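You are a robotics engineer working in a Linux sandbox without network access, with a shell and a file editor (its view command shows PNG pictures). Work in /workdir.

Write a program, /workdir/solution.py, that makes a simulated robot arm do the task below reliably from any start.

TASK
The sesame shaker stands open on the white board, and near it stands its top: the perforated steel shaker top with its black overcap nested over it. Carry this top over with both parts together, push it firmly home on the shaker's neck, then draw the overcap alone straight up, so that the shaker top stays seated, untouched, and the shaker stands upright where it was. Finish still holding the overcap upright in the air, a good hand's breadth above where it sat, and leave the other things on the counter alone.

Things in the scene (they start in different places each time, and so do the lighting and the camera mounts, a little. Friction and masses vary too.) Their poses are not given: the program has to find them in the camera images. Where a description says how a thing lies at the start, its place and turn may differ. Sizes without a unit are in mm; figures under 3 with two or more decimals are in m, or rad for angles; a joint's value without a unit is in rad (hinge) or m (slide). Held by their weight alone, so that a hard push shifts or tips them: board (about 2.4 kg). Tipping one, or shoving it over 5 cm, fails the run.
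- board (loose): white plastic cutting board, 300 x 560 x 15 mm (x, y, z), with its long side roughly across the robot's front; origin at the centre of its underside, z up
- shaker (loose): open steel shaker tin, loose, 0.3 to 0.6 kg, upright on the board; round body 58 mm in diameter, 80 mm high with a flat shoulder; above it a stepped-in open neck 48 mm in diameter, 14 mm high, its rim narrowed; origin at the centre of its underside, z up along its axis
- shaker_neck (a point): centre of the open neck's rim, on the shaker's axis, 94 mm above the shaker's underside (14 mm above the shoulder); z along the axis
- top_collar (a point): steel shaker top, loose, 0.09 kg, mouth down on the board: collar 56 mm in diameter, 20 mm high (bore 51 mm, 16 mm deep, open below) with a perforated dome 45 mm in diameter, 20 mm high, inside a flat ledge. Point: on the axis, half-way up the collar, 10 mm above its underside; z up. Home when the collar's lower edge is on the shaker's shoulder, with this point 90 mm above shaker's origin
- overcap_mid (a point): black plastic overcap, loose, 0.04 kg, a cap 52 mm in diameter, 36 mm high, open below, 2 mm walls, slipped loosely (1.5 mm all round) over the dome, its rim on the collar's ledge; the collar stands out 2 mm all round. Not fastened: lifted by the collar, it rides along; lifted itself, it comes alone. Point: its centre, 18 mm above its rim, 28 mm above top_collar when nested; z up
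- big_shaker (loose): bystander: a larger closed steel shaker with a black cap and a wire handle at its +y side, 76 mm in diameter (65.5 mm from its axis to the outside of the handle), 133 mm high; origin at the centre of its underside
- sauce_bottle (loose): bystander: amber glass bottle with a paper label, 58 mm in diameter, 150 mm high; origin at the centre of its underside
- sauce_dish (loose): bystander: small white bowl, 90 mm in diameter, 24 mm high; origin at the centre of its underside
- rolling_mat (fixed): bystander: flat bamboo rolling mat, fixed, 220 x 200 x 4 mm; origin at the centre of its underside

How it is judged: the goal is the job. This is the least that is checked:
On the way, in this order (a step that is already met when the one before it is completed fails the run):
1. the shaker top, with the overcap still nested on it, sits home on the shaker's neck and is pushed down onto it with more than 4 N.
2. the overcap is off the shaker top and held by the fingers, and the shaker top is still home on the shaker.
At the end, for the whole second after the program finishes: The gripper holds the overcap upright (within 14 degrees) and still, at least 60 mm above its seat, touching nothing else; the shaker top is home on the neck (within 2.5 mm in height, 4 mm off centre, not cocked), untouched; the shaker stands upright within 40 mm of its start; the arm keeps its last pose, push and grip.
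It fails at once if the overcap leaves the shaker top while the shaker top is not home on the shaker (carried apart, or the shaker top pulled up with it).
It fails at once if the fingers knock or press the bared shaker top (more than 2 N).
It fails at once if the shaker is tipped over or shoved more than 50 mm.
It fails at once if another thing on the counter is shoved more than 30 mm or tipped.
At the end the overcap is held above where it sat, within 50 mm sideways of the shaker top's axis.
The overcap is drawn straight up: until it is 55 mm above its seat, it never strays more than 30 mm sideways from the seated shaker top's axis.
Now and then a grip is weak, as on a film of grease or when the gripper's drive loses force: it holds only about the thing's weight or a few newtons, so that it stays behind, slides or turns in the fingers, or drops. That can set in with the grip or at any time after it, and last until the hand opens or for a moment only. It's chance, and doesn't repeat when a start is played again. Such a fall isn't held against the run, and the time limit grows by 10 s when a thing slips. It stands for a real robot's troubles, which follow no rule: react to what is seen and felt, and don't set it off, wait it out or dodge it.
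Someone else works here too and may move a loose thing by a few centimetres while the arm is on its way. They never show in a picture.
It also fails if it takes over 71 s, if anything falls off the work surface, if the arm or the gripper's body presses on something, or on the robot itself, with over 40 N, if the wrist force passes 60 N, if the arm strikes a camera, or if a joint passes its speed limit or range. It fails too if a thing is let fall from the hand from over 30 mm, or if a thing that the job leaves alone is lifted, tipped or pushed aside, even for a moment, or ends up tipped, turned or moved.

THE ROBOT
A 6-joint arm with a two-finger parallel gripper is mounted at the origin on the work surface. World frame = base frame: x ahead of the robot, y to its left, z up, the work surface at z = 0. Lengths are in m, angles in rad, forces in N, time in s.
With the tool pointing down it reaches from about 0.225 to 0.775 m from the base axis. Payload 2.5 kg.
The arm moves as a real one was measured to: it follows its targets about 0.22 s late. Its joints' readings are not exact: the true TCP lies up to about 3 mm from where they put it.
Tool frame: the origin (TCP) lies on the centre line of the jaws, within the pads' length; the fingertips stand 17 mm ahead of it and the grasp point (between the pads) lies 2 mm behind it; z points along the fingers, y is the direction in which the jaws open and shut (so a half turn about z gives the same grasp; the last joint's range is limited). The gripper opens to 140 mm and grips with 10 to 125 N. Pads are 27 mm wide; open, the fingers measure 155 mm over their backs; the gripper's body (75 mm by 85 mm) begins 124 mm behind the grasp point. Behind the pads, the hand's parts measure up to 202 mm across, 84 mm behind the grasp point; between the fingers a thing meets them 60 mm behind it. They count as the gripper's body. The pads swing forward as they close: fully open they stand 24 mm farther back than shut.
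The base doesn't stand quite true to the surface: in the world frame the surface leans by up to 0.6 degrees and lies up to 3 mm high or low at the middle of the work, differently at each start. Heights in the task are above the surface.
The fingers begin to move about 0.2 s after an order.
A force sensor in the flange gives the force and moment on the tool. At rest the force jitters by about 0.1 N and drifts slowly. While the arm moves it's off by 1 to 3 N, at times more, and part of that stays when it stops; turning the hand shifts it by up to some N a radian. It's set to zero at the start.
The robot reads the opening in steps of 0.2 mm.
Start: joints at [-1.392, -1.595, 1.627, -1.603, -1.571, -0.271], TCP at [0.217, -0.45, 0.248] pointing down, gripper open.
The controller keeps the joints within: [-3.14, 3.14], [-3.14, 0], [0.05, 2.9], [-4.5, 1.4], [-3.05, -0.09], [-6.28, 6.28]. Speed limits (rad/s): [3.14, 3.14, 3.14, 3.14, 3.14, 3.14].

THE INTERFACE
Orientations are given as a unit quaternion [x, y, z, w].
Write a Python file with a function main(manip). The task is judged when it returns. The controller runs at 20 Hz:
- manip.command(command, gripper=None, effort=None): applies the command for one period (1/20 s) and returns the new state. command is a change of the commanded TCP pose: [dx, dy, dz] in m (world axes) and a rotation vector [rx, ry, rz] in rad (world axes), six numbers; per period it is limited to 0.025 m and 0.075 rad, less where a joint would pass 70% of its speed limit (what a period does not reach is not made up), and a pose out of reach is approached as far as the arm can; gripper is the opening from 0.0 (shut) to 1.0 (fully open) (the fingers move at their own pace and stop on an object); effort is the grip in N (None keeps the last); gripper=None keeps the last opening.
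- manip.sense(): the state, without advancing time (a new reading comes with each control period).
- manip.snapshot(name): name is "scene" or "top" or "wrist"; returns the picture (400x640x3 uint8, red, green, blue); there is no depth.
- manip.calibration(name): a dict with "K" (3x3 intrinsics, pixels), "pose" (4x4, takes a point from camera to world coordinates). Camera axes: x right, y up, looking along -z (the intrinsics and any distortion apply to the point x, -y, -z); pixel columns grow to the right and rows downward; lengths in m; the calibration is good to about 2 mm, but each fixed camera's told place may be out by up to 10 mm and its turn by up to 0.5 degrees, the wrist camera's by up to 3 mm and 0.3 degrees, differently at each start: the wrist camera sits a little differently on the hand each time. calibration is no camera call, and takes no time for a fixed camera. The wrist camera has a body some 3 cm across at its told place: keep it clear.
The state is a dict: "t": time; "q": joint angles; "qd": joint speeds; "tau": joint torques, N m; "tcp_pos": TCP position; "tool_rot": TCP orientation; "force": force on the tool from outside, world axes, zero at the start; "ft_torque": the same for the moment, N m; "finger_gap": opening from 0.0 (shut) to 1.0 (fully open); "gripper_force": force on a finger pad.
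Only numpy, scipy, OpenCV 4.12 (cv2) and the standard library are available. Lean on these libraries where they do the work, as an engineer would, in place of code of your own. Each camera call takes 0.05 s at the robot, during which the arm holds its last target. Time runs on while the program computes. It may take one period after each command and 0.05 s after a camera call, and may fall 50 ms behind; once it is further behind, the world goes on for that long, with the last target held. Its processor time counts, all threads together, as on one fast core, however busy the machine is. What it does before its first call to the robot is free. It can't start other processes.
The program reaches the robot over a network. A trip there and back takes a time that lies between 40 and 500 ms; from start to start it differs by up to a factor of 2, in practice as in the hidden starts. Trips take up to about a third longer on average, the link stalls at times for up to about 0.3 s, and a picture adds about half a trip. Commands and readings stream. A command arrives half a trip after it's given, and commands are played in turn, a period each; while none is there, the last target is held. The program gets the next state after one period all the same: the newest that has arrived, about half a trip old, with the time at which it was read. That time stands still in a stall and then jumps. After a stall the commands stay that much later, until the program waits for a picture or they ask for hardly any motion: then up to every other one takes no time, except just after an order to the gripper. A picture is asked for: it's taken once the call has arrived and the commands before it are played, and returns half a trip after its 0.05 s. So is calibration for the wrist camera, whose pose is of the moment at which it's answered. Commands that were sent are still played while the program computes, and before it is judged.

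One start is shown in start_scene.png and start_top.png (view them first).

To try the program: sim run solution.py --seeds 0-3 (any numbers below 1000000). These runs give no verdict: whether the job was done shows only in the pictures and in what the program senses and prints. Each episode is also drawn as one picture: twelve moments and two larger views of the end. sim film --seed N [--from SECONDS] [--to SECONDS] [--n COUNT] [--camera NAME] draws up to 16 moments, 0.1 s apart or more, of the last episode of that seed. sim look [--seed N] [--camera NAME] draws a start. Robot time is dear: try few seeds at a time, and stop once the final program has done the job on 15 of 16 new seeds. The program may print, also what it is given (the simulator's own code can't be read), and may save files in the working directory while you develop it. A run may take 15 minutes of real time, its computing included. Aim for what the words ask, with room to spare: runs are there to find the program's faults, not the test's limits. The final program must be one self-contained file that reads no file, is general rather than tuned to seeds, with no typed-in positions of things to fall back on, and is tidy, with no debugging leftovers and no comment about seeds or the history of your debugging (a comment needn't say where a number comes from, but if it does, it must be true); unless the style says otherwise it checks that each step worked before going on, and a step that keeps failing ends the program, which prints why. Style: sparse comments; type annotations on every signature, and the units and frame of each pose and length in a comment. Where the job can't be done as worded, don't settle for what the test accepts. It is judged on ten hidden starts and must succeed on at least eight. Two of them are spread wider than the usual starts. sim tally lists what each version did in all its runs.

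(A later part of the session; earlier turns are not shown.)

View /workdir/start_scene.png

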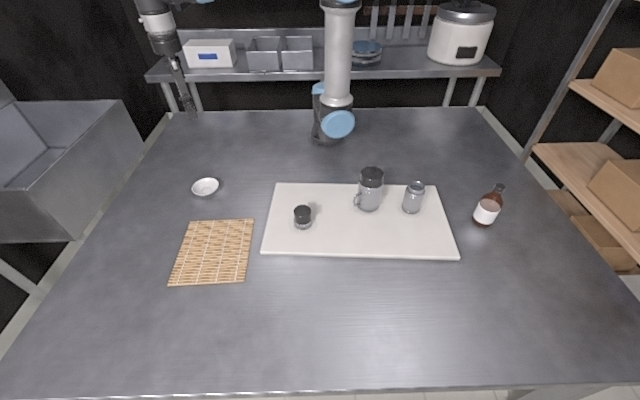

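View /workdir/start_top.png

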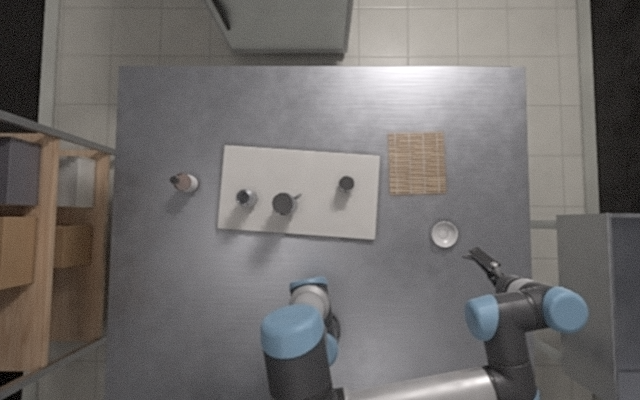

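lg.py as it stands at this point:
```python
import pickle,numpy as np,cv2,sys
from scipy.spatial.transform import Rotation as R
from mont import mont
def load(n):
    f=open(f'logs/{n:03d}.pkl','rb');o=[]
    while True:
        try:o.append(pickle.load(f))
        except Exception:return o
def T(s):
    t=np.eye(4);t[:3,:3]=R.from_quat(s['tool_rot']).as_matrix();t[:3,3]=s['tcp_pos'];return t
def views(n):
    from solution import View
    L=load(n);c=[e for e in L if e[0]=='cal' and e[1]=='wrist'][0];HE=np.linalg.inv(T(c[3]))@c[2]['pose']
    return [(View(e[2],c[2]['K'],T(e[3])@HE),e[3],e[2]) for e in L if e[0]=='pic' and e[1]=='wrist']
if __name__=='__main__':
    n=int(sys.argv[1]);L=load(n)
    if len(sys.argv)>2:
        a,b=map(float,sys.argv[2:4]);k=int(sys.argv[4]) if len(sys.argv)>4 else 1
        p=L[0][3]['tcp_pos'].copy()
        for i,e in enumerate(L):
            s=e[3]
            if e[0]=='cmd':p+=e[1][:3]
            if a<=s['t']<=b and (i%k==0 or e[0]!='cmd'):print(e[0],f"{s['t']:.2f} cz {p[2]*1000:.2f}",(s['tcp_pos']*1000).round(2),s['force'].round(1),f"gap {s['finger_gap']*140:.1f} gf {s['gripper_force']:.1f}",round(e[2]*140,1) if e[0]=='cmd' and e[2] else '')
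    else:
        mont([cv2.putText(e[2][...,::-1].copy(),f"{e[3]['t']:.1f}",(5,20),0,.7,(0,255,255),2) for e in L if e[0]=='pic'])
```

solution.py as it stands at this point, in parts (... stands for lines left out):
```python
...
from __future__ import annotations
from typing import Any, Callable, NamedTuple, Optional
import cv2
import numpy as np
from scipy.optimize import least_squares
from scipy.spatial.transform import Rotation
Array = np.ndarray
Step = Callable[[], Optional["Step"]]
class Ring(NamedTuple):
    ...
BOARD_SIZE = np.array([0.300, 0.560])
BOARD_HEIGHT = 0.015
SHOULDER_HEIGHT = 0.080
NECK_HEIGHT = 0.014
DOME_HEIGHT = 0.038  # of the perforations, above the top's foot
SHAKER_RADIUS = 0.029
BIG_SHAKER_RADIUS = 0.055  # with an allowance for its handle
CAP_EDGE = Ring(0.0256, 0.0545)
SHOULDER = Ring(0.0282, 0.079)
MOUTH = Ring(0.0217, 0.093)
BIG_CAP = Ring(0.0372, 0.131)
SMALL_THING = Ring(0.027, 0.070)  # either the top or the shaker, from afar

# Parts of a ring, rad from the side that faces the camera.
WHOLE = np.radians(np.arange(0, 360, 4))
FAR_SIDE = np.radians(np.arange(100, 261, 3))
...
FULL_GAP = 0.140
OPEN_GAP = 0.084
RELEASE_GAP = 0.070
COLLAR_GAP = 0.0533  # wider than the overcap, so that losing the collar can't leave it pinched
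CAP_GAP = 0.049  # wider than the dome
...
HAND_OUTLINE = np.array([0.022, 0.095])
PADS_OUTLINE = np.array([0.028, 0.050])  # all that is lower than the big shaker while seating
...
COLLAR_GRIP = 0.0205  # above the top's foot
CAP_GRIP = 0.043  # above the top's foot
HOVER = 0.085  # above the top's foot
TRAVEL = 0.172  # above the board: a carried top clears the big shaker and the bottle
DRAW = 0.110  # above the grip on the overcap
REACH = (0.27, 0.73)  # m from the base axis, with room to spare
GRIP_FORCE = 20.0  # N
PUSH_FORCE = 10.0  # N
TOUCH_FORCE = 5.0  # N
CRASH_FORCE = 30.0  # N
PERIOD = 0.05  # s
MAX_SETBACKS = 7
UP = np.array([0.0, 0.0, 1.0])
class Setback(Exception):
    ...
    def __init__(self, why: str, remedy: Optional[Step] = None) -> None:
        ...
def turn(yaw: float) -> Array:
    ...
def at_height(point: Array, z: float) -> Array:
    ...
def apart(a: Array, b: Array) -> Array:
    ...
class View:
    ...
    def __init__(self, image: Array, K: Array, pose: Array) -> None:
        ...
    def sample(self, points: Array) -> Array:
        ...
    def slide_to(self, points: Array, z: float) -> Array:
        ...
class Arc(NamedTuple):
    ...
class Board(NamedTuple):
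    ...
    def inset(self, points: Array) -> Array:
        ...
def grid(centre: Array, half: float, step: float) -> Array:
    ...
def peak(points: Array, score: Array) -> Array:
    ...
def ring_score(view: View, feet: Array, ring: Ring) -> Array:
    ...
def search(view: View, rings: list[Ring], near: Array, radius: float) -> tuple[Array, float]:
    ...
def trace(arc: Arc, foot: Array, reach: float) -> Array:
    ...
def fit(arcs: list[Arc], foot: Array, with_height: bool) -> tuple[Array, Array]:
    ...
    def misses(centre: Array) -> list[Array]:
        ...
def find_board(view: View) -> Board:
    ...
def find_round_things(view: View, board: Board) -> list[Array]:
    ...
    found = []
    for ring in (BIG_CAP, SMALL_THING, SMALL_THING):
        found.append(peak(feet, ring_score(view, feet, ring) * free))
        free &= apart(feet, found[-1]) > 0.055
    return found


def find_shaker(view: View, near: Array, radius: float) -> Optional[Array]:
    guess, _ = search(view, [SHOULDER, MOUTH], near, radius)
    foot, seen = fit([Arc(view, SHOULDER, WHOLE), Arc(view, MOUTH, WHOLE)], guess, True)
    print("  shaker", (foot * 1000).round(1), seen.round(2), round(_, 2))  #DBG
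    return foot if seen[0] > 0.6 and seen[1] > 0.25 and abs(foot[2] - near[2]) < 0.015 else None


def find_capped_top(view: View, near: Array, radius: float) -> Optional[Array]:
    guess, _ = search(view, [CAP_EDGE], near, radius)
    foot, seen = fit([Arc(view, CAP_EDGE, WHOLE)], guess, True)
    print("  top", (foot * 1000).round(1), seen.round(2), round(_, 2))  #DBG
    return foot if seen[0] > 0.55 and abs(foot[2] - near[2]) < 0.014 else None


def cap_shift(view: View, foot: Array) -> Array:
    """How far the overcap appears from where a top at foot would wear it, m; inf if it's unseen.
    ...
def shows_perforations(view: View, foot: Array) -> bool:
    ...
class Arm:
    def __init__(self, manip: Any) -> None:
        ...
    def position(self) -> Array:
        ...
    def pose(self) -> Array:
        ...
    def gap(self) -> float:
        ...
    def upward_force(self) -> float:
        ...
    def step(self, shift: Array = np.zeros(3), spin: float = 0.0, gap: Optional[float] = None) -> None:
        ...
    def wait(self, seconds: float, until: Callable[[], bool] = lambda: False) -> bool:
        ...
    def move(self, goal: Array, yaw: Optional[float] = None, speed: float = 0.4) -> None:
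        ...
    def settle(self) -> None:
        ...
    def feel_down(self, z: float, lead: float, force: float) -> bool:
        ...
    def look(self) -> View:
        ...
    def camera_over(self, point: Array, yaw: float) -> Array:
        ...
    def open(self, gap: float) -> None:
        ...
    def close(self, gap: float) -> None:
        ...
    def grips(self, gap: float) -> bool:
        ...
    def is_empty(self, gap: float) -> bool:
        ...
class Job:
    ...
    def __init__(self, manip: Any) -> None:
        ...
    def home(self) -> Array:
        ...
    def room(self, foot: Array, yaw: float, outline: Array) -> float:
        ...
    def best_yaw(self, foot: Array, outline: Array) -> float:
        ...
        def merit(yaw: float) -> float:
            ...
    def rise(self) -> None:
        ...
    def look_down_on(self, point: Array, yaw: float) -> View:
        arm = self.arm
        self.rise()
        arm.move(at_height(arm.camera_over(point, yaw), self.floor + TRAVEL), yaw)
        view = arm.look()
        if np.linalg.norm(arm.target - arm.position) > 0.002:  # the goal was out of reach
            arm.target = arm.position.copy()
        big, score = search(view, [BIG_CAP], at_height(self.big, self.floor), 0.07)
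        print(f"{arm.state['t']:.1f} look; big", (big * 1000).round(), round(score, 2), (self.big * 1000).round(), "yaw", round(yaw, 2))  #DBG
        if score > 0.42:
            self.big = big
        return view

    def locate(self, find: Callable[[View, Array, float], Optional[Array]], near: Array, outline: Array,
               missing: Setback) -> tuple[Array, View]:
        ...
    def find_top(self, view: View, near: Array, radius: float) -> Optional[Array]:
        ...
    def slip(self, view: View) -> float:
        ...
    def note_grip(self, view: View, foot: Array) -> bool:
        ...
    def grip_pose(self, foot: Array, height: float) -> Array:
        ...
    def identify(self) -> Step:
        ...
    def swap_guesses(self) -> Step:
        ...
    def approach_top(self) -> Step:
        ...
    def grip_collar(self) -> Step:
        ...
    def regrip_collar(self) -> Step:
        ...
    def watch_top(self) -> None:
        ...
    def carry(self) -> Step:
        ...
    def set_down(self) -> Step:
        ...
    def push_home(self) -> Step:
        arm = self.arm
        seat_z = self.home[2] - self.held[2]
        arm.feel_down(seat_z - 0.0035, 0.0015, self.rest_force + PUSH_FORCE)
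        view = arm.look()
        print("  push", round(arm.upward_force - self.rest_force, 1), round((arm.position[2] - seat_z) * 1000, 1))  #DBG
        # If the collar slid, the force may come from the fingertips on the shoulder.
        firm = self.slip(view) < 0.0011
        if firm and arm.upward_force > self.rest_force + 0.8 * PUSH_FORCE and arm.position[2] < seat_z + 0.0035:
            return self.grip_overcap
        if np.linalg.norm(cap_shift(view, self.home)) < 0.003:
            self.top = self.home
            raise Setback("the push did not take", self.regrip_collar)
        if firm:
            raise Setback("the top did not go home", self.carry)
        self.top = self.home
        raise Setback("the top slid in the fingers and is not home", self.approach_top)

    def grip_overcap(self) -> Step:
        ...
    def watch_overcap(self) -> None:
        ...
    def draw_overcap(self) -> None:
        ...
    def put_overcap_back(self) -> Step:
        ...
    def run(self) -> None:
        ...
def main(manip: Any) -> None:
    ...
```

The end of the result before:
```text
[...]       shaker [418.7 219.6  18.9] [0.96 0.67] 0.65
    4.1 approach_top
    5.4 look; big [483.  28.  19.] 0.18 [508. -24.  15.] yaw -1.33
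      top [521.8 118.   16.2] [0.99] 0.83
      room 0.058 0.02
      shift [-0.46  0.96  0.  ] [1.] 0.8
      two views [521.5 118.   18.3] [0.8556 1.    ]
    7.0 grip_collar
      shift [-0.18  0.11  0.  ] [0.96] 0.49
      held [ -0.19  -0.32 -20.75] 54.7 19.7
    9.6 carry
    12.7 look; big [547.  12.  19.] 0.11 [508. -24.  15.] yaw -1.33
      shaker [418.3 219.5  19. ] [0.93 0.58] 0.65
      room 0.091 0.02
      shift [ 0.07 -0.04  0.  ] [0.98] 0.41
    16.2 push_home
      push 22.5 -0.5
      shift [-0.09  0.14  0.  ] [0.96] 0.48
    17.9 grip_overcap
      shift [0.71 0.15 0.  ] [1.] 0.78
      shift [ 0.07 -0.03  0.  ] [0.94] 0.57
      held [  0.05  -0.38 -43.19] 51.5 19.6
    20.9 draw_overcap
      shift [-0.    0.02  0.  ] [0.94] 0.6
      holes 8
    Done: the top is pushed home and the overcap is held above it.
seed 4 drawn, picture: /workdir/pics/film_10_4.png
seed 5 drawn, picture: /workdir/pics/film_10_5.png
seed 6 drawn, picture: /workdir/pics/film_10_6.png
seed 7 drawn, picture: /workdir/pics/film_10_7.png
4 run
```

```bash
cd /workdir; python3 lg.py 7 22.5 27 3; python3 -c "
from lg import *
V=views(7)
mont([cv2.resize(np.clip(v[2][180:360,180:360,::-1]*1.5,0,255).astype('u1'),(720,720),interpolation=cv2.INTER_CUBIC) for v in V[-2:]],2)"
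```

View /workdir/m.png

```text
cmd 22.54 cz 138.95 [522.85 -91.58 138.89] [-0.2  3.1 -0.3] gap 70.1 gf 0.0 57.0
cmd 22.69 cz 138.95 [522.85 -91.58 138.93] [-0.3  2.9 -0.4] gap 59.7 gf 0.0 53.0
cmd 22.84 cz 138.95 [522.85 -91.58 138.94] [-0.2  3.  -0.2] gap 55.6 gf 0.0 49.0
cmd 22.99 cz 138.95 [522.91 -91.61 139.06] [-0.6  3.1  1.3] gap 52.1 gf 9.5 
cmd 23.14 cz 138.95 [522.94 -91.63 139.14] [-0.6  2.8  2.5] gap 51.5 gf 19.7 
cmd 23.29 cz 138.95 [522.94 -91.63 139.14] [-0.6  3.   2.6] gap 51.5 gf 19.7 
cmd 23.45 cz 138.95 [522.94 -91.62 139.13] [-0.6  2.7  2.6] gap 51.5 gf 19.7 
pic 23.62 cz 138.95 [522.94 -91.63 139.14] [-0.5  2.9  2.3] gap 51.5 gf 19.7 
cmd 23.67 cz 139.17 [522.91 -91.62 139.08] [-0.3  2.6  1. ] gap 51.3 gf 17.1 
cmd 23.82 cz 142.46 [522.84 -91.58 139.05] [-0.4  2.5 -0.5] gap 51.9 gf 3.0 
cmd 23.97 cz 149.45 [522.79 -91.56 140.48] [-0.6  2.7 -0.7] gap 51.9 gf 2.8 
cmd 24.12 cz 159.66 [522.8  -91.56 144.9 ] [-0.3  2.2 -1. ] gap 51.1 gf 21.5 
cmd 24.27 cz 172.33 [522.83 -91.57 152.59] [-0.3  2.5 -1.3] gap 51.1 gf 21.5 
cmd 24.42 cz 186.57 [522.88 -91.6  163.21] [-0.2  2.4 -1.1] gap 51.1 gf 21.5 
cmd 24.57 cz 201.33 [522.95 -91.62 176.02] [-0.3  3.2 -0.7] gap 51.1 gf 21.5 
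cmd 24.72 cz 215.57 [522.99 -91.64 190.11] [-0.3  2.8 -0.1] gap 51.1 gf 21.5 
cmd 24.88 cz 228.24 [523.01 -91.66 205.27] [-0.7  2.3 -0.7] gap 51.1 gf 21.5 
cmd 25.02 cz 238.44 [523.01 -91.65 218.09] [-0.4  1.3 -0.2] gap 51.1 gf 21.5 
cmd 25.17 cz 245.44 [522.99 -91.65 229.95] [-0.5  2.4 -0.5] gap 51.1 gf 21.5 
cmd 25.32 cz 248.73 [522.95 -91.63 239.21] [-0.7  2.  -1.1] gap 51.1 gf 21.5 
cmd 25.47 cz 248.95 [522.92 -91.61 245.21] [-0.7  2.3 -0.8] gap 51.1 gf 21.5 
cmd 25.62 cz 248.95 [522.88 -91.59 247.83] [-0.3  2.7 -1. ] gap 51.1 gf 21.5 
cmd 25.77 cz 248.95 [522.85 -91.58 248.62] [-0.2  2.6 -0.7] gap 51.1 gf 21.5 
cmd 25.92 cz 248.95 [522.84 -91.58 248.84] [ 0.   2.9 -0.4] gap 51.1 gf 21.5 
pic 26.03 cz 248.95 [522.83 -91.57 248.88] [ 0.2  2.8 -0.5] gap 51.1 gf 21.5
```

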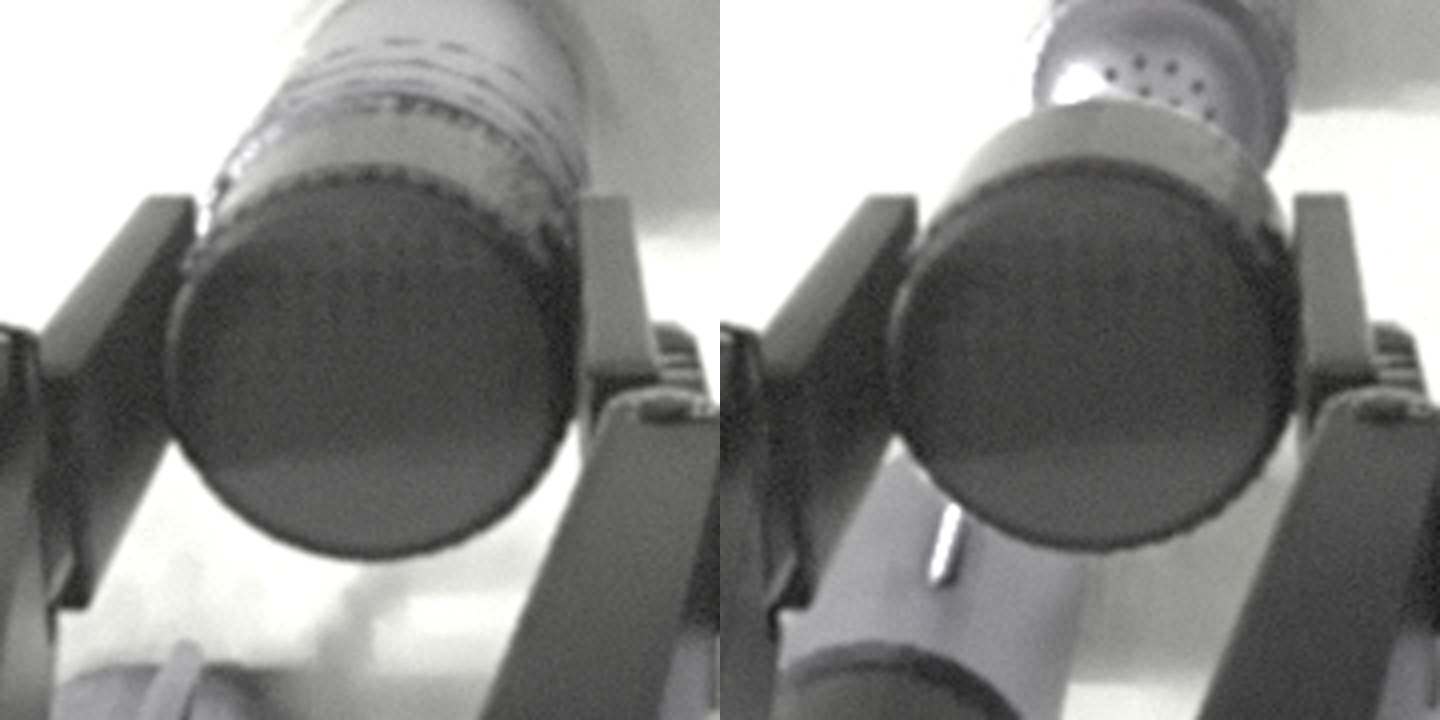

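```bash
cd /workdir; sed -i 's/feel_down(seat_z - 0.0035, 0.0015/feel_down(seat_z - 0.0035, 0.0013/' solution.py; cat solution.py wrap.txt > dev.py; sim run dev.py --seeds 10-17 > o.txt; grep -E "^seed.*:|peaks|log |again|Stop|Done|push [0-9-]|Error|holes" o.txt
```

```text
seed 10: ran (25.17 s, 0.15 s of it while the program computed)
  peaks (forces smoothed over 0.04 s; joint_speed as a share of its limit): {'wrist_N': 13.37, 'joint_speed': 0.3}
    log 11
      push 14.3 -1.1
      holes 8
    Done: the top is pushed home and the overcap is held above it.
seed 11: ran (28.98 s, 0.32 s of it while the program computed)
  peaks (forces smoothed over 0.04 s; joint_speed as a share of its limit): {'wrist_N': 17.52, 'joint_speed': 0.41}
    log 10
      push 18.5 -1.2
      holes 7
    Done: the top is pushed home and the overcap is held above it.
seed 12: ran (25.77 s, 0.31 s of it while the program computed)
  peaks (forces smoothed over 0.04 s; joint_speed as a share of its limit): {'wrist_N': 15.79, 'joint_speed': 0.26}
    log 8
      push 15.7 -1.9
      holes 9
    Done: the top is pushed home and the overcap is held above it.
seed 13: ran (24.81 s, 0.19 s of it while the program computed)
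  peaks (forces smoothed over 0.04 s; joint_speed as a share of its limit): {'wrist_N': 16.81, 'joint_speed': 0.3}
    log 9
      push 17.6 -1.5
      holes 8
    Done: the top is pushed home and the overcap is held above it.
seed 14: ran (24.78 s, 0.22 s of it while the program computed)
  peaks (forces smoothed over 0.04 s; joint_speed as a share of its limit): {'wrist_N': 12.49, 'joint_speed': 0.27}
    log 12
      push 13.3 -2.5
      holes 7
    Done: the top is pushed home and the overcap is held above it.
seed 15: ran (23.62 s, 0.12 s of it while the program computed)
  peaks (forces smoothed over 0.04 s; joint_speed as a share of its limit): {'wrist_N': 20.95, 'joint_speed': 0.33}
    log 13
      push 21.2 -1.1
      holes 9
    Done: the top is pushed home and the overcap is held above it.
seed 16: ran (25.76 s, 0.18 s of it while the program computed)
  peaks (forces smoothed over 0.04 s; joint_speed as a share of its limit): {'wrist_N': 10.93, 'joint_speed': 0.26}
    log 14
      push 12.1 -1.9
      holes 7
    Done: the top is pushed home and the overcap is held above it.
seed 17: ran (26.29 s, 0.14 s of it while the program computed)
  peaks (forces smoothed over 0.04 s; joint_speed as a share of its limit): {'wrist_N': 15.53, 'joint_speed': 0.35}
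    log 15
      push 16.4 -0.5
      holes 5
    Done: the top is pushed home and the overcap is held above it.
seed 10 drawn, picture: /workdir/pics/film_18_10.png
seed 11 drawn, picture: /workdir/pics/film_18_11.png
seed 12 drawn, picture: /workdir/pics/film_18_12.png
seed 13 drawn, picture: /workdir/pics/film_18_13.png
seed 14 drawn, picture: /workdir/pics/film_18_14.png
seed 15 drawn, picture: /workdir/pics/film_18_15.png
seed 16 drawn, picture: /workdir/pics/film_18_16.png
seed 17 drawn, picture: /workdir/pics/film_18_17.png
```

```bash
cd /workdir; grep -vE "peaks|printed|board|drawn|holes|Done|identify|approach_top|grip_|carry|push_home|draw_" o.txt | cut -c1-110
```

```text
seed 10: ran (25.17 s, 0.15 s of it while the program computed)
    log 11
    4.3 look; big [ 642. -147.   15.] 0.04 [ 699. -107.   15.] yaw -1.12
      shaker [654.4 177.5  14.6] [1.  0.6] 0.64
    5.7 look; big [ 754. -149.   15.] 0.27 [ 699. -107.   15.] yaw -1.12
      top [548.2 251.5  13.1] [1.] 0.82
      room 0.062 0.02
      shift [-0.78  0.87  0.  ] [1.] 0.79
      two views [547.8 251.5  15.1] [0.8556 1.    ]
      shift [0.63 0.79 0.  ] [0.98] 0.46
      held [ -0.46   0.8  -20.69] 54.7 20.0
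    12.4 look; big [ 643. -149.   15.] 0.06 [ 699. -107.   15.] yaw -1.12
      shaker [654.5 177.3  15.1] [0.99 0.48] 0.66
      room 0.057 0.02
      shift [-0.02 -0.04  0.  ] [0.96] 0.4
      push 14.3 -1.1
      shift [-0.11  0.04  0.  ] [1.] 0.48
      shift [ 0.3  -0.45  0.  ] [1.] 0.75
      shift [ 0.43 -0.45  0.  ] [0.94] 0.59
      held [  0.56   0.92 -43.19] 51.6 19.8
      shift [-0.02  0.06  0.  ] [0.94] 0.6
seed 11: ran (28.98 s, 0.32 s of it while the program computed)
    log 10
    4.1 look; big [405. 116.  15.] 0.26 [435.  66.  15.] yaw -1.33
      shaker [450.3 205.2  16.9] [0.36 0.41] 0.58
      top [453.1 203.9  36.3] [0.63] 0.63
    4.9 look; big [405. 116.  15.] 0.26 [435.  66.  15.] yaw -1.33
      shaker [450.1 204.8  16.3] [0.29 0.4 ] 0.59
    6.0 look; big [450.  75.  15.] 0.44 [435.  66.  15.] yaw -1.33
      shaker [455.4 203.6   9.1] [0.8  0.71] 0.62
      room 0.041 0.02
    7.3 look; big [401. 123.  15.] 0.21 [450.  75.  15.] yaw -1.54
      shaker [455.9 203.7  10.8] [0.9  0.82] 0.55
      room 0.045 0.02
    9.1 look; big [450.  65.  11.] 0.38 [450.  75.  15.] yaw -1.54
      top [516.7 -54.6   9.2] [0.97] 0.83
      room 0.055 0.02
      shift [0.17 1.08 0.  ] [1.] 0.83
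      two views [516.6 -54.6  11.2] [0.9778 1.    ]
      shift [-1.03  0.23  0.  ] [0.94] 0.55
      held [ -0.33  -1.19 -20.74] 54.9 19.7
    16.6 look; big [398. 120.  11.] 0.19 [450.  75.  15.] yaw -1.54
      shaker [456.  203.7  11.3] [0.9  0.84] 0.56
      room 0.045 0.02
      shift [ 0.28 -0.13  0.  ] [0.98] 0.51
      push 18.5 -1.2
      shift [0.06 0.09 0.  ] [0.94] 0.54
      shift [ 0.54 -0.47  0.  ] [1.] 0.77
      shift [-1.03 -0.52  0.  ] [0.94] 0.63
      held [  0.51  -2.34 -43.14] 51.1 19.8
      shift [0.   0.03 0.  ] [0.93] 0.64
seed 12: ran (25.77 s, 0.31 s of it while the program computed)
    log 8
    2.6 look; big [ 625. -132.   15.] 0.51 [ 625. -116.   15.] yaw -0.81
      shaker [ 515.  -270.3   21.6] [0.97 0.66] 0.58
    5.0 look; big [668. -78.  22.] 0.15 [ 625. -132.   15.] yaw -0.81
      top [621.5 104.6  16.6] [0.99] 0.83
      room 0.079 0.02
      shift [-0.84  0.44  0.  ] [1.] 0.79
      two views [621.2 104.6  17.9] [0.9889 0.9259]
      shift [-0.48  0.04  0.  ] [1.] 0.49
      held [ -0.47  -0.43 -20.76] 54.9 19.8
    12.6 look; big [ 623. -135.   22.] 0.48 [ 625. -132.   15.] yaw -0.81
      shaker [ 514.7 -270.7   20.8] [0.92 0.67] 0.56
      room 0.049 0.02
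      shift [-0.16  0.02  0.  ] [1.] 0.44
      push 15.7 -1.9
      shift [-0.04  0.07  0.  ] [1.] 0.45
      shift [ 0.84 -1.14  0.  ] [1.] 0.73
      shift [ 0.85 -1.25  0.  ] [0.85] 0.5
      held [  1.38  -0.69 -43.18] 51.1 19.9
      shift [-0.06  0.02  0.  ] [0.87] 0.52
seed 13: ran (24.81 s, 0.19 s of it while the program computed)
    log 9
    3.4 look; big [307. 318.  15.] 0.3 [363. 278.  15.] yaw -1.12
      shaker [511.8 -52.   17.7] [1.   0.54] 0.59
    5.0 look; big [361. 267.  18.] 0.34 [363. 278.  15.] yaw -1.12
      top [483.7 167.   14.8] [0.99] 0.81
      room 0.067 0.02
      shift [-0.25  1.17  0.  ] [1.] 0.76
      two views [483.7 167.1  16.9] [1. 1.]
      shift [-1.34 -0.15  0.  ] [0.96] 0.46
      held [ -0.51  -1.45 -20.74] 54.9 19.6
    11.8 look; big [325. 333.  18.] 0.23 [363. 278.  15.] yaw -1.12
      shaker [511.7 -52.4  17.6] [0.99 0.68] 0.58
      room 0.098 0.02
      shift [-0.18 -0.01  0.  ] [0.98] 0.45
      push 17.6 -1.5
      shift [-0.16  0.08  0.  ] [0.93] 0.47
      shift [ 0.75 -0.67  0.  ] [1.] 0.71
      shift [-0.97 -1.43  0.  ] [0.93] 0.59
      held [  0.78  -3.   -43.18] 51.1 19.7
      shift [-0.01  0.02  0.  ] [0.93] 0.59
seed 14: ran (24.78 s, 0.22 s of it while the program computed)
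    log 12
    3.7 look; big [ 603. -124.   15.] 0.44 [ 588. -120.   15.] yaw -0.7
      shaker [719.4 -19.   17.8] [0.99 0.73] 0.65
    5.5 look; big [ 534. -123.   18.] 0.0 [ 603. -124.   15.] yaw -0.7
      top [657.  236.3  14.1] [0.99] 0.77
      room 0.06 0.02
      shift [-0.79  0.17  0.  ] [1.] 0.78
      two views [656.7 236.2  15. ] [0.9778 0.9259]
      shift [-1.05 -0.43  0.  ] [0.96] 0.5
      held [ -0.6   -1.11 -20.77] 54.9 19.9
    12.4 look; big [ 603. -124.   18.] 0.45 [ 603. -124.   15.] yaw -0.7
      shaker [719.3 -19.4  18.8] [1.   0.67] 0.63
      room 0.048 0.02
      shift [-0.14 -0.03  0.  ] [0.98] 0.44
      push 13.3 -2.5
      shift [-0.05  0.02  0.  ] [0.98] 0.45
      shift [ 0.99 -1.15  0.  ] [1.] 0.71
      shift [ 0.71 -1.47  0.  ] [0.91] 0.54
      held [  1.42  -1.81 -43.17] 51.1 20.1
      shift [-0.13 -0.02  0.  ] [0.89] 0.55
seed 15: ran (23.62 s, 0.12 s of it while the program computed)
    log 13
    3.2 look; big [468. 134.  15.] 0.38 [482. 187.  15.] yaw -1.12
      shaker [440.3 -21.6  15.1] [0.99 0.69] 0.59
    4.5 look; big [483. 118.  15.] 0.2 [482. 187.  15.] yaw -1.12
      top [ 483.5 -183.    11.6] [1.] 0.77
      room 0.055 0.02
      shift [-0.64  0.63  0.  ] [1.] 0.75
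      two views [ 483.2 -182.9   12.8] [0.9667 1.    ]
      shift [0.96 0.44 0.  ] [0.98] 0.48
      held [ -0.13   0.98 -20.72] 54.7 19.7
    11.6 look; big [494. 185.  15.] 0.27 [482. 187.  15.] yaw -1.12
      shaker [440.3 -21.6  15.1] [1.   0.62] 0.54
      room 0.076 0.02
      shift [-0.01  0.06  0.  ] [0.98] 0.42
      push 21.2 -1.1
      shift [-0.11  0.14  0.  ] [0.96] 0.51
      shift [ 0.55 -0.81  0.  ] [1.] 0.74
      shift [ 1.18 -0.44  0.  ] [0.89] 0.55
      held [  0.81   1.76 -43.19] 51.5 19.6
      shift [0.06 0.05 0.  ] [0.93] 0.55
seed 16: ran (25.76 s, 0.18 s of it while the program computed)
    log 14
    3.5 look; big [634. -14.  15.] 0.6 [619. -18.  15.] yaw -0.7
      shaker [709.  -68.5  21.2] [0.98 0.56] 0.61
    5.8 look; big [700. -21.  21.] 0.09 [634. -14.  15.] yaw -0.7
      top [558.5 281.6  16.1] [0.89] 0.8
      room 0.058 0.02
      shift [-0.65  0.5   0.  ] [1.] 0.79
      two views [558.4 281.4  17.8] [0.8667 1.    ]
      shift [ 0.01 -0.04  0.  ] [0.94] 0.59
      held [ -0.04  -0.16 -20.77] 54.9 19.8
    13.1 look; big [640.  30.  21.] 0.46 [634. -14.  15.] yaw -0.7
      shaker [708.9 -68.7  20.9] [0.97 0.54] 0.62
      room 0.033 0.02
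      shift [-0.08  0.03  0.  ] [1.] 0.47
      push 12.1 -1.9
      shift [-0.12  0.03  0.  ] [0.96] 0.53
      shift [ 0.96 -1.03  0.  ] [1.] 0.71
      shift [ 0.65 -1.48  0.  ] [0.98] 0.62
      held [  1.37  -0.89 -43.18] 51.3 20.0
      shift [0.4  0.01 0.  ] [0.96] 0.41
seed 17: ran (26.29 s, 0.14 s of it while the program computed)
    log 15
    4.1 look; big [482. -75.  15.] 0.09 [452. -39.  15.] yaw -1.12
      shaker [533.3 192.9  20.6] [1.   0.54] 0.66
    6.3 look; big [467. -57.  21.] 0.64 [452. -39.  15.] yaw -1.54
      top [ 468.8 -174.6   15.4] [0.86] 0.81
      room 0.041 0.02
      shift [0.06 0.87 0.  ] [1.] 0.8
      two views [ 468.7 -174.4   16.8] [0.8111 1.    ]
      shift [-0.37  0.13  0.  ] [0.96] 0.42
      held [ -0.24  -0.5  -20.76] 54.9 19.5
    14.2 look; big [404. -27.  21.] 0.09 [467. -57.  21.] yaw -1.54
      shaker [531.8 192.9  20.4] [0.9  0.51] 0.67
      room 0.099 0.02
      shift [ 0.06 -0.18  0.  ] [0.93] 0.47
      push 16.4 -0.5
      shift [ 0.01 -0.07  0.  ] [0.93] 0.48
      shift [ 0.48 -0.17  0.  ] [1.] 0.79
      shift [-0.2  -0.21  0.  ] [0.91] 0.54
      held [  0.21  -0.82 -43.19] 51.5 19.8
      shift [-0.03 -0.09  0.  ] [0.89] 0.57
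8 run
```

```bash
cd /workdir; cat > t10.py <<'E'
from lg import *
from solution import *
V=views(10);ims=[]
for k in (0,2,3):
    v=V[k][0]; f=np.array([.456,.2037,.010])
    p=grid(f+.085*UP,.04,.000125); im=cv2.cvtColor(np.clip(v.sample(p)*1.3,0,255).astype('u1'),cv2.COLOR_GRAY2BGR)
    print(v.eye)
    for r in (SHOULDER,MOUTH):
        a=np.linspace(0,6.28,60);q=v.slide_to(f+np.c_[r.radius*np.cos(a),r.radius*np.sin(a),0*a+r.height],f[2]+.085)
        for x in q: cv2.circle(im,tuple(((x-f)[1::-1]/.000125+320).astype(int).tolist()),1,(0,0,255),-1)
    ims.append(im)
    for z in (.005,.01,.015,.02): find_shaker(v,at_height(f,z),.06)
mont(ims)
E
python3 t10.py
```

View /workdir/m.png

```text
[0.4411422  0.20397877 0.39371174]
  shaker [455.9 203.3  10.7] [0.92 0.93] 0.57
  shaker [455.9 203.2  10.7] [0.92 0.93] 0.57
  shaker [450.2 205.   17.4] [0.37 0.39] 0.59
  shaker [450.2 205.1  17.2] [0.38 0.41] 0.61
[0.45778917 0.13619888 0.39370876]
  shaker [455.4 203.6   9. ] [0.8  0.72] 0.64
  shaker [455.4 203.6   9.1] [0.8  0.73] 0.63
  shaker [455.4 203.6   9. ] [0.8  0.71] 0.61
  shaker [455.4 203.6   9.1] [0.8  0.74] 0.6
[0.45540536 0.20343919 0.39370017]
  shaker [455.9 203.7  10.8] [0.89 0.81] 0.55
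  shaker [455.9 203.7  10.7] [0.9  0.82] 0.55
  shaker [455.9 203.7  10.7] [0.89 0.78] 0.55
  shaker [450.9 206.7   9.7] [0.37 0.37] 0.57
```

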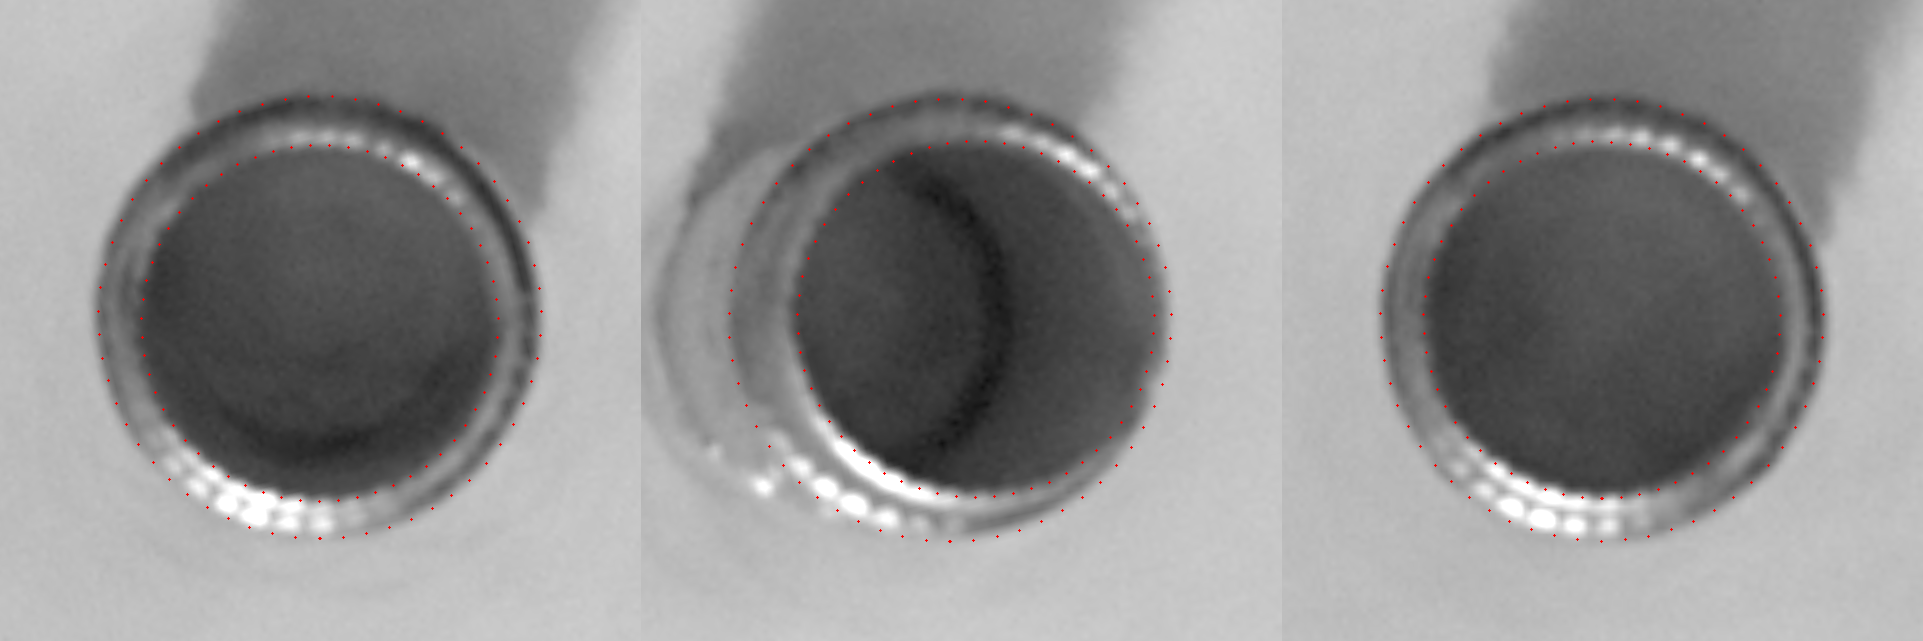

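```bash
cd /workdir; python3 - <<'E'
s=open('solution.py').read()
a=s.index('def find_shaker');b=s.index('def find_capped_top')
s=s[:a]+'''def find_shaker(view: View, near: Array, radius: float) -> Optional[Array]:
    guess, _ = search(view, [SHOULDER, MOUTH], near, radius)
    # The neck's concentric edges can pull the search a few mm off, so start from around it too.
    starts = [guess] + [guess + turn(angle)[:, 0] * 0.005 for angle in np.radians(np.arange(0, 360, 60))]
    fits = [fit([Arc(view, SHOULDER, WHOLE), Arc(view, MOUTH, WHOLE)], start, True) for start in starts]
    foot, seen = max(fits, key=lambda result: result[1].sum())
    print("  shaker", (foot * 1000).round(1), seen.round(2), round(_, 2))  #DBG
    return foot if seen[0] > 0.65 and seen[1] > 0.25 and abs(foot[2] - near[2]) < 0.015 else None


'''+s[b:]
s=s.replace("Ring(0.0282, 0.079)","Ring(0.0283, 0.079)").replace("Ring(0.0217, 0.093)","Ring(0.0218, 0.093)").replace("if score > 0.42:","if score > 0.5:")
s=s.replace("foot if seen[0] > 0.55 and","foot if seen[0] > 0.65 and")
open('solution.py','w').write(s)
E
cat > t11.py <<'E'
from lg import *
import solution as S, time,glob
from solution import *
S.print=lambda *a:None
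rng=np.random.default_rng(0)
for n in range(int(sys.argv[1]),len(glob.glob('logs/*'))):
  for v,s,im in views(n):
    if not(.175<s['tcp_pos'][2]<.2) or abs(s['qd']).max()>.012 or (.3<s['finger_gap']<.375): continue
    c=at_height(v.eye,.015); sh=find_shaker(v,c,.03); tp=find_capped_top(v,c,.03)
    if sh is None and tp is None: continue
    ref=sh if sh is not None else tp; A=[];B=[];t=time.thread_time()
    for i in range(8):
        near=ref+rng.uniform(-1,1,3)*[.025,.025,.007]
        A.append(find_shaker(v,near,.065));B.append(find_capped_top(v,near,.065))
    f=lambda X:(sum(x is not None for x in X),np.round(1000*np.ptp([x for x in X if x is not None],axis=0),1) if any(x is not None for x in X) else '')
    print(n,round(s['t'],1),'sh' if sh is not None else 'top',*f(A),*f(B),round((time.thread_time()-t)/8,2))
E
OPENBLAS_NUM_THREADS=1 python3 t11.py 1
```

```text
1 3.1 sh 8 [0.  0.  0.1] 4 [0.1 0.  0.1] 0.34
1 5.3 top 0  8 [0.  0.  0.2] 0.28
1 13.1 sh 8 [0.3 0.  2.5] 0  0.32
2 4.9 sh 8 [0.2 0.1 0.9] 1 [0. 0. 0.] 0.29
2 6.6 top 0  8 [0.  0.  0.2] 0.3
2 14.9 sh 8 [0.  0.  0.2] 7 [0.2 0.4 3. ] 0.39
3 3.8 sh 8 [0.  0.  0.3] 0  0.35
3 5.5 top 0  8 [0.  0.  0.1] 0.26
3 12.9 sh 8 [0.  0.  0.3] 1 [0. 0. 0.] 0.26
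4 3.3 sh 8 [0.  0.  0.1] 0  0.28
4 4.9 top 0  8 [0.  0.  0.2] 0.25
4 12.2 sh 8 [0.  0.  0.2] 4 [0.1 0.1 0.3] 0.28
5 4.0 sh 8 [0.  0.  0.2] 0  0.35
5 5.5 top 0  8 [0.  0.  0.1] 0.25
5 12.2 sh 8 [0.  0.2 0.9] 2 [0.  0.  0.5] 0.31
6 4.1 sh 8 [0.  0.  0.1] 0  0.35
6 5.4 top 0  8 [0.  0.  0.2] 0.32
6 12.7 sh 8 [0.1 0.  0.5] 0  0.39
7 4.4 top 0  8 [0.  0.  0.2] 0.43
7 6.3 sh 8 [0.  0.  0.1] 0  0.38
7 8.2 top 0  8 [0.  0.  0.2] 0.36
7 15.3 sh 8 [0.  0.  0.4] 0  0.36
8 2.6 sh 8 [0.  0.  0.1] 6 [ 1.4  0.3 14.9] 0.39
8 5.0 top 0  8 [0.  0.  0.1] 0.41
8 12.6 sh 8 [0.  0.  0.2] 4 [0.1 0.1 0.7] 0.31
9 3.4 sh 8 [0.  0.  0.1] 7 [0.1 0.  0.3] 0.31
9 5.0 top 0  8 [0.  0.  0.2] 0.34
9 11.8 sh 8 [0.  0.  0.3] 7 [0.1 0.1 1. ] 0.36
10 4.1 sh 8 [0.  0.  0.2] 5 [0.  0.  0.1] 0.34
10 4.9 sh 8 [0.  0.  0.2] 3 [0.  0.  0.2] 0.37
10 7.3 sh 8 [0.1 0.  0.2] 6 [0.  0.1 0.9] 0.39
10 9.1 top 0  8 [0.  0.  0.1] 0.37
10 16.6 sh 8 [0.  0.  0.3] 6 [0.  0.1 0.2] 0.36
11 4.3 sh 8 [0.  0.  0.1] 1 [0. 0. 0.] 0.33
11 5.7 top 0  8 [0.  0.  0.1] 0.31
11 12.4 sh 8 [0.1 0.3 2. ] 4 [0.  0.1 0.5] 0.37
12 3.7 sh 8 [0.  0.  0.1] 1 [0. 0. 0.] 0.4
12 5.5 top 0  8 [0.  0.  0.2] 0.31
12 12.4 sh 8 [0.4 0.3 3.1] 6 [ 1.9  0.9 14.7] 0.39
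13 3.2 sh 8 [0.  0.  0.1] 0  0.4
13 4.5 top 0  8 [0.  0.  0.1] 0.3
13 11.6 sh 8 [0.  0.  0.3] 0  0.27
14 3.5 sh 8 [0.  0.  0.1] 5 [1.1 1.6 7.6] 0.25
14 5.8 top 0  8 [0.  0.  0.1] 0.33
14 13.1 sh 8 [0.  0.  0.3] 1 [0. 0. 0.] 0.33
15 4.1 sh 8 [0.  0.  0.1] 5 [0.1 0.1 0.8] 0.35
15 6.3 top 0  8 [0.  0.1 0.3] 0.32
15 14.2 sh 8 [0.1 0.1 0.3] 0  0.3
```

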